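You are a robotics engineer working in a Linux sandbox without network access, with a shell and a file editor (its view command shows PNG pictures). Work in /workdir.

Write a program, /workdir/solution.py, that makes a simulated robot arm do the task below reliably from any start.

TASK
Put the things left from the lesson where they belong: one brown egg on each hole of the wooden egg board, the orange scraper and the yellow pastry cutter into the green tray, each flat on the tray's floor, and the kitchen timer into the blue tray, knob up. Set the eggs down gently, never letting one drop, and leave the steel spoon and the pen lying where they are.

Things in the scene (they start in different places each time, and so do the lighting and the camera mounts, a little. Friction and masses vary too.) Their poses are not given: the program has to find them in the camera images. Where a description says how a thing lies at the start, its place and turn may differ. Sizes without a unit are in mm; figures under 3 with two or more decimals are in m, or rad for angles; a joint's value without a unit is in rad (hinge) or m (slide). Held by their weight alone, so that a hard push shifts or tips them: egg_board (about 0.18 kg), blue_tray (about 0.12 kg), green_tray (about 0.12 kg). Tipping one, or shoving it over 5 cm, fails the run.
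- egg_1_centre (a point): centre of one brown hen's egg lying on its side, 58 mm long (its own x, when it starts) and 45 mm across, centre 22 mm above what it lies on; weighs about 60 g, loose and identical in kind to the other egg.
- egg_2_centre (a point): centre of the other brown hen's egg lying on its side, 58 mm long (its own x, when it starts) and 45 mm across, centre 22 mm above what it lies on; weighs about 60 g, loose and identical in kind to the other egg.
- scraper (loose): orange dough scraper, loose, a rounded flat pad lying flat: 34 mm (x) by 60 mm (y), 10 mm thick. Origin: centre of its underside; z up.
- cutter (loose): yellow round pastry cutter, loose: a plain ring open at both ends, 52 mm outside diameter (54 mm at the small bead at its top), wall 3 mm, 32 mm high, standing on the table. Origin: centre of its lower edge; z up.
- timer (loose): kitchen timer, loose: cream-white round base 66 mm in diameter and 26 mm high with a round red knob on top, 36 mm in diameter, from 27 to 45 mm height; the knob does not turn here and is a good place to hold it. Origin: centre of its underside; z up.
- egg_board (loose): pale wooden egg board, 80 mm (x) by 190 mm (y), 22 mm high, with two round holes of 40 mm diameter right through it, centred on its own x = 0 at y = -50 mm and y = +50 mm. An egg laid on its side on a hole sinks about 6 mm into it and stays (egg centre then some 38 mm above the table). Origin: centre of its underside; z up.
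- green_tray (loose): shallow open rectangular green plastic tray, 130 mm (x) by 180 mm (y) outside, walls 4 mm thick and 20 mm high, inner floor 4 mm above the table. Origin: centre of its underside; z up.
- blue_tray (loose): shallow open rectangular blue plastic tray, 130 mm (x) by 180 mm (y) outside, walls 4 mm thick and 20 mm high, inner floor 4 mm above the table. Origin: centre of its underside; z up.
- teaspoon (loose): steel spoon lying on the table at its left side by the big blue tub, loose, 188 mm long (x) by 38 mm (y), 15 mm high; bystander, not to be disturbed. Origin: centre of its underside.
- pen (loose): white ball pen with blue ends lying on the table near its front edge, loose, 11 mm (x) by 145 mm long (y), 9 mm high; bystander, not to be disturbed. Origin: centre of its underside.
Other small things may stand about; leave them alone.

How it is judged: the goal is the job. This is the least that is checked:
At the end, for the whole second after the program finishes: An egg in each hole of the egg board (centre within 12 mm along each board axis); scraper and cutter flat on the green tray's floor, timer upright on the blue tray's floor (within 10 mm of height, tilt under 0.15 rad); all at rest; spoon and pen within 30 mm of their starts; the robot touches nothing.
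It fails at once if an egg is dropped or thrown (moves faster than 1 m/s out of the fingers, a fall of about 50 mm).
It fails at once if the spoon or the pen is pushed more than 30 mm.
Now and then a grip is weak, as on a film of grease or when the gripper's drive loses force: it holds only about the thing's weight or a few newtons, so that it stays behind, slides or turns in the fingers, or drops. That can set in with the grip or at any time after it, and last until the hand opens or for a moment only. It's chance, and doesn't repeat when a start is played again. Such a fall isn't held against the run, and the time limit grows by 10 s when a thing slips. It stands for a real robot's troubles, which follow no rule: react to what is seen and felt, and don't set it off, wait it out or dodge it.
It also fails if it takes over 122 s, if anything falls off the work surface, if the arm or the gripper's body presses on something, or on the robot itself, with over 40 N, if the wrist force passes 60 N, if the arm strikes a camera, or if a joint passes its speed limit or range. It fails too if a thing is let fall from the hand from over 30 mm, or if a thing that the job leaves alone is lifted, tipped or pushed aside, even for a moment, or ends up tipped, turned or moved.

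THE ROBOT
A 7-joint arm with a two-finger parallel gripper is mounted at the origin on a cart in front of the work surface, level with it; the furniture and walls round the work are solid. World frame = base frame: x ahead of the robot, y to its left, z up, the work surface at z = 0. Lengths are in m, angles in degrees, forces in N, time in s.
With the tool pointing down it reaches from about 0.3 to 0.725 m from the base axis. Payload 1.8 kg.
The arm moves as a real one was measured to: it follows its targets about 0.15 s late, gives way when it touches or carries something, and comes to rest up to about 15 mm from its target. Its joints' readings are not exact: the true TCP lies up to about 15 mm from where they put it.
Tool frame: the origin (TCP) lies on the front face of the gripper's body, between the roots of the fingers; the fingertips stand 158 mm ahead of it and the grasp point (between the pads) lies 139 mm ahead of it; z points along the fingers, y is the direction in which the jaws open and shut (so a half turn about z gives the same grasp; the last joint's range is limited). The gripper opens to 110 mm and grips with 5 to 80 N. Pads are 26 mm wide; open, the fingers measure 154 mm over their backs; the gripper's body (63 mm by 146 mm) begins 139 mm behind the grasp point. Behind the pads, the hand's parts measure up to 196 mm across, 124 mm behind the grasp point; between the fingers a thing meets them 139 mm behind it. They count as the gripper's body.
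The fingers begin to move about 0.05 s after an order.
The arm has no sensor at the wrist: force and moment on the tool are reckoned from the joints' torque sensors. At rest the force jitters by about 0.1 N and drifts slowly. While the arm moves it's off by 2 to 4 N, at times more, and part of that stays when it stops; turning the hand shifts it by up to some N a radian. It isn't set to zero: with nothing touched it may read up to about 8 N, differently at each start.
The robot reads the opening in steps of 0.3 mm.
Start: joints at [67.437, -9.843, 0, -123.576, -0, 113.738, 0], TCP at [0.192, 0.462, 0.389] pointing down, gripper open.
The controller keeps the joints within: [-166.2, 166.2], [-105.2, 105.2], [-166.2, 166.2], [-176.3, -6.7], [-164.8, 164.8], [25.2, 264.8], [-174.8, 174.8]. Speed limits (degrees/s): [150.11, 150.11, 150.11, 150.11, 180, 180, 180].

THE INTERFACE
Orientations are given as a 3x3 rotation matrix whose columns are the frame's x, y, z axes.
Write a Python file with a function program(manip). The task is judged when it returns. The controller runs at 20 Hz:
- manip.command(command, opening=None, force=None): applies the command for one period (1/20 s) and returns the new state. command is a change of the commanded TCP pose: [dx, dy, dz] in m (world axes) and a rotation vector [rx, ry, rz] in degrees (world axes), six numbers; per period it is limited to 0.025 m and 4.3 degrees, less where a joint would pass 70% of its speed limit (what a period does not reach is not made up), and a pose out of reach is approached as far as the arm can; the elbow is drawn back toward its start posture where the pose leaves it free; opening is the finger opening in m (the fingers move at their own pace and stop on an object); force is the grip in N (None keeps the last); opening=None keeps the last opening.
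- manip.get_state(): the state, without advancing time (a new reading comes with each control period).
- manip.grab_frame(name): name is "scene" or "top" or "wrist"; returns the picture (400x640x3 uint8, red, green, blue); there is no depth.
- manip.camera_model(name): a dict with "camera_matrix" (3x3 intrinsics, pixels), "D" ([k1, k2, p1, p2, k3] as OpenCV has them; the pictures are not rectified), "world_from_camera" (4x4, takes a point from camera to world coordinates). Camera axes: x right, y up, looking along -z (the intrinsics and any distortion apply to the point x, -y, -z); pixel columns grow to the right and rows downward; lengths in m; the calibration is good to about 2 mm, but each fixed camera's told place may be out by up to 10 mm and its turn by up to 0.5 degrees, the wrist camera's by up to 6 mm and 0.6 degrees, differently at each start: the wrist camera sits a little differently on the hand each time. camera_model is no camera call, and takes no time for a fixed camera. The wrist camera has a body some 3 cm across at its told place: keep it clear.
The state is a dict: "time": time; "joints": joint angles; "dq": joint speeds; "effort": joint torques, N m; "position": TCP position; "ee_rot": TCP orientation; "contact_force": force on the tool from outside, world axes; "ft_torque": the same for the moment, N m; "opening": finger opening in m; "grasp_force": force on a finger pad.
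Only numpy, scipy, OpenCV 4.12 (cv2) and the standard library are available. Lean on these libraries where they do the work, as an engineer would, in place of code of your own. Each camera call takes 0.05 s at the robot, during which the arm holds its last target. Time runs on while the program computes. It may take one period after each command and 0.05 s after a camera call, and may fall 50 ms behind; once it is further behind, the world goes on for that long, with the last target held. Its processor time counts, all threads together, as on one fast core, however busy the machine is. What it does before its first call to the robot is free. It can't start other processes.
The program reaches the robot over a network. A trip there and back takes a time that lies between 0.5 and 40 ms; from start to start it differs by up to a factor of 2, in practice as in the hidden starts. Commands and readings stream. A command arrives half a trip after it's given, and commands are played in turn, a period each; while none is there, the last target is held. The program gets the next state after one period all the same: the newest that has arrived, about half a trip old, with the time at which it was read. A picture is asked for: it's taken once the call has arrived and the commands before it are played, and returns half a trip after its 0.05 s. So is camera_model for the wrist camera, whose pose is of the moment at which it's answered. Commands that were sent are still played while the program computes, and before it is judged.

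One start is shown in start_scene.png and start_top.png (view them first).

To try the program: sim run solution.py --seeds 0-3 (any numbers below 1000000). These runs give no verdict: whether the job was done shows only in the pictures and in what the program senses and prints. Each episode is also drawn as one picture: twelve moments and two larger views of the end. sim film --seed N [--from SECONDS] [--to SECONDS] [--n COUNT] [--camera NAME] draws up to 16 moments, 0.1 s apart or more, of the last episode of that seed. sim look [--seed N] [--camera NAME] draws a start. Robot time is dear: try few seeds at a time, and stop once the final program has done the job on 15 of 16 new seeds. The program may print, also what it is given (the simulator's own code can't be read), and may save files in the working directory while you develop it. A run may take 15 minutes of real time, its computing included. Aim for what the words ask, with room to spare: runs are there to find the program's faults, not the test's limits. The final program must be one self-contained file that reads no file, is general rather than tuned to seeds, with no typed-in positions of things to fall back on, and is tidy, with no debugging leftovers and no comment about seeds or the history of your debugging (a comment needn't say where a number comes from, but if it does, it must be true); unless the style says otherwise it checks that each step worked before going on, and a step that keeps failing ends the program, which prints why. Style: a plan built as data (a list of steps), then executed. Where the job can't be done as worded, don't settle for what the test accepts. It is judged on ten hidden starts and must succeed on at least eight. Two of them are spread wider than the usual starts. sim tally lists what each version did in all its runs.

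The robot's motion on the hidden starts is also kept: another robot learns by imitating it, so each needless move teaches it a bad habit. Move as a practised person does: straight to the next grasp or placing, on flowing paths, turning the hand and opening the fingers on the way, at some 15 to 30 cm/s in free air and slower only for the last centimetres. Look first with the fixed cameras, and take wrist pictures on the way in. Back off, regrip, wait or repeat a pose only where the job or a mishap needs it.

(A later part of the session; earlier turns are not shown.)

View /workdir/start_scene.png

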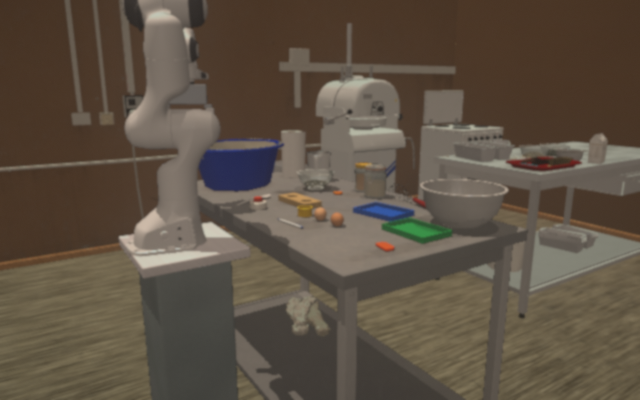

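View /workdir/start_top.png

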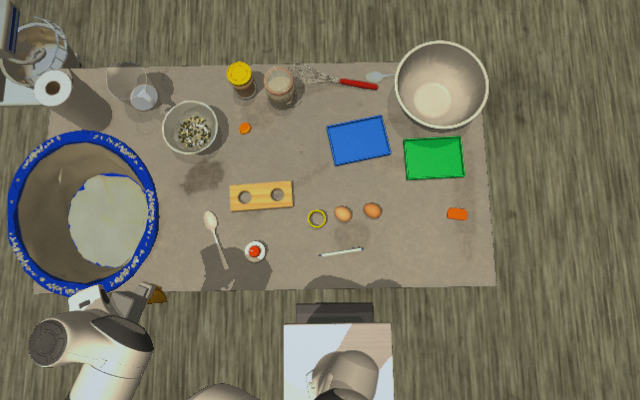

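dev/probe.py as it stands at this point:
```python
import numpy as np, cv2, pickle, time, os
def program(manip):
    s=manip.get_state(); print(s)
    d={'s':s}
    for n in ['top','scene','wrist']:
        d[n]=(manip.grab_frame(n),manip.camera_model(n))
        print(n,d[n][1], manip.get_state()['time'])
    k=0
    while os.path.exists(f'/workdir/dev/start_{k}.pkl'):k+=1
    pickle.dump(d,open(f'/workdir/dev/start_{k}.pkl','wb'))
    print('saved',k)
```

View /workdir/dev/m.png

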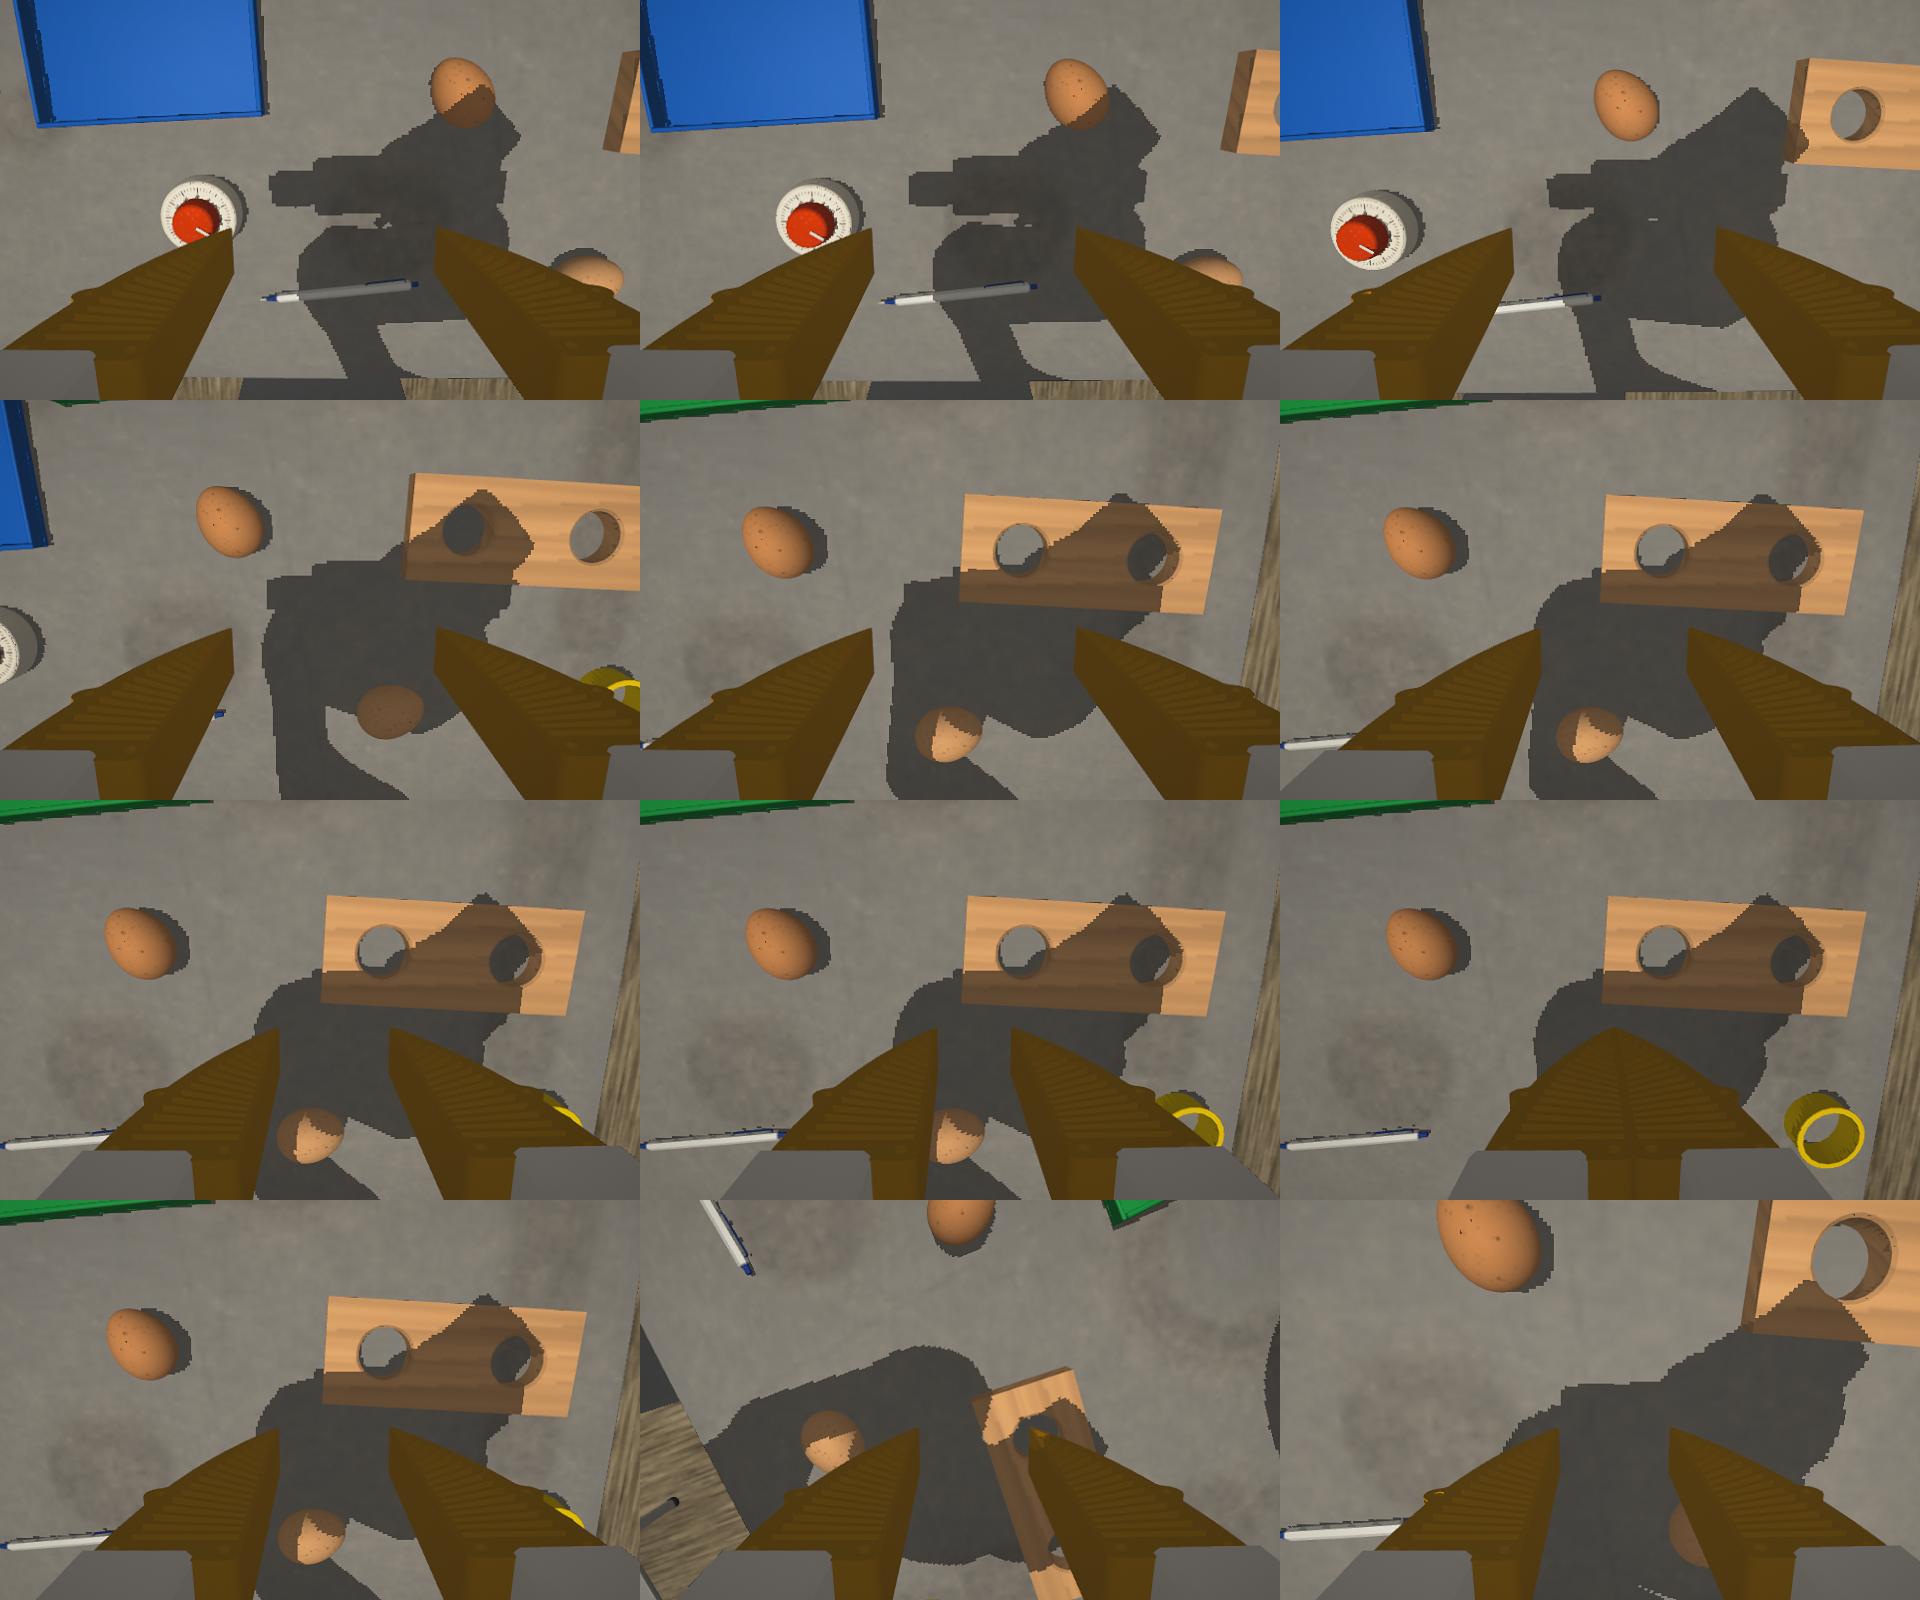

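```bash
cd /workdir; sed -i "s/k=0$/k=12/; s/; print(s)//; /print(n,d/d" dev/probe.py; sim run dev/probe.py --seeds 12-31 | grep -E "saved" | tr '\n' ' '; ls dev; cat > dev/a.py <<'E'
import pickle,cv2,numpy as np,glob
np.set_printoptions(precision=4,suppress=True,linewidth=200)
def proj(m,P):
    T=m['world_from_camera'];q=(P-T[:3,3])@T[:3,:3]*[1,-1,-1];u=q[...,:2]/q[...,2:];u=u*(1+m['D'][0]*(u**2).sum(-1,keepdims=True));K=m['camera_matrix'];return u*K[0,0]+K[:2,2]
D=[pickle.load(open(f'dev/start_{k}.pkl','rb')) for k in range(len(glob.glob('dev/start_*')))]
X,Y=np.meshgrid(1.0-np.arange(270)*.003,.65-np.arange(420)*.003,indexing='ij')
ims=[]
for d in D[-20:]:
    uv=proj(d['top'][1],np.dstack([X,Y,0*X])).astype('f');im=cv2.remap(d['top'][0],uv,None,1)[:,:,::-1].copy()
    im[(np.arange(9)*33.33).astype(int)[:,None],(16.7+np.arange(12)*33.33).astype(int)]=0
    ims.append(im)
cv2.imwrite('dev/m.png',np.vstack([np.hstack(ims[i:i+4]) for i in range(0,20,4)]))
ims=[cv2.resize(d['wrist'][0][190:310,170:490,::-1],None,fx=3,fy=3,interpolation=0) for d in D[:8]]
cv2.imwrite('dev/z.png',np.vstack([np.hstack(ims[i:i+2]) for i in range(0,8,2)]))
for d in D[:10]:
    s=d['s'];T=d['wrist'][1]['world_from_camera'];print(s['ee_rot'].T@(T[:3,3]-s['position']),(s['ee_rot'].T@T[:3,:3])[:,2],d['wrist'][1]['camera_matrix'][0],d['wrist'][1]['D'],d['top'][1]['D'])
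E
python3 dev/a.py
```

View /workdir/dev/m.png

View /workdir/dev/z.png

```text
    saved 12     saved 14     saved 13     saved 15     saved 19     saved 16     saved 17     saved 18     saved 20     saved 21     saved 23     saved 22     saved 24     saved 26     saved 25     saved 27     saved 28     saved 29     saved 30     saved 31 exp1.pkl
exp1.py
m.png
probe.py
start_0.pkl
start_1.pkl
start_10.pkl
start_11.pkl
start_12.pkl
start_13.pkl
start_14.pkl
start_15.pkl
start_16.pkl
start_17.pkl
start_18.pkl
start_19.pkl
start_2.pkl
start_20.pkl
start_21.pkl
start_22.pkl
start_23.pkl
start_24.pkl
start_25.pkl
start_26.pkl
start_27.pkl
start_28.pkl
start_29.pkl
start_3.pkl
start_30.pkl
start_31.pkl
start_4.pkl
start_5.pkl
start_6.pkl
start_7.pkl
start_8.pkl
start_9.pkl
z.png
[ 0.0721 -0.0072 -0.0626] [ 0.2184  0.0011 -0.9759] [422.8157   0.     319.1886] [-0.0311  0.      0.      0.      0.    ] [-0.0058  0.      0.      0.      0.    ]
[ 0.0721 -0.0072 -0.0626] [ 0.2184  0.0011 -0.9759] [422.8157   0.     319.1886] [-0.0311  0.      0.      0.      0.    ] [-0.0058  0.      0.      0.      0.    ]
[ 0.0721 -0.0072 -0.0626] [ 0.2184  0.0011 -0.9759] [422.8157   0.     319.1886] [-0.0311  0.      0.      0.      0.    ] [-0.0058  0.      0.      0.      0.    ]
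[ 0.0721 -0.0072 -0.0626] [ 0.2184  0.0011 -0.9759] [422.8157   0.     319.1886] [-0.0311  0.      0.      0.      0.    ] [-0.0058  0.      0.      0.      0.    ]
[ 0.0721 -0.0072 -0.0626] [ 0.2184  0.0011 -0.9759] [422.8157   0.     319.1886] [-0.0311  0.      0.      0.      0.    ] [-0.0058  0.      0.      0.      0.    ]
[ 0.0721 -0.0072 -0.0626] [ 0.2184  0.0011 -0.9759] [422.8157   0.     319.1886] [-0.0311  0.      0.      0.      0.    ] [-0.0058  0.      0.      0.      0.    ]
[ 0.0721 -0.0072 -0.0626] [ 0.2184  0.0011 -0.9759] [422.8157   0.     319.1886] [-0.0311  0.      0.      0.      0.    ] [-0.0058  0.      0.      0.      0.    ]
[ 0.0721 -0.0072 -0.0626] [ 0.2184  0.0011 -0.9759] [422.8157   0.     319.1886] [-0.0311  0.      0.      0.      0.    ] [-0.0058  0.      0.      0.      0.    ]
[ 0.0721 -0.0072 -0.0626] [ 0.2184  0.0011 -0.9759] [422.8157   0.     319.1886] [-0.0311  0.      0.      0.      0.    ] [-0.0058  0.      0.      0.      0.    ]
[ 0.0721 -0.0072 -0.0626] [ 0.2184  0.0011 -0.9759] [422.8157   0.     319.1886] [-0.0311  0.      0.      0.      0.    ] [-0.0058  0.      0.      0.      0.    ]
```

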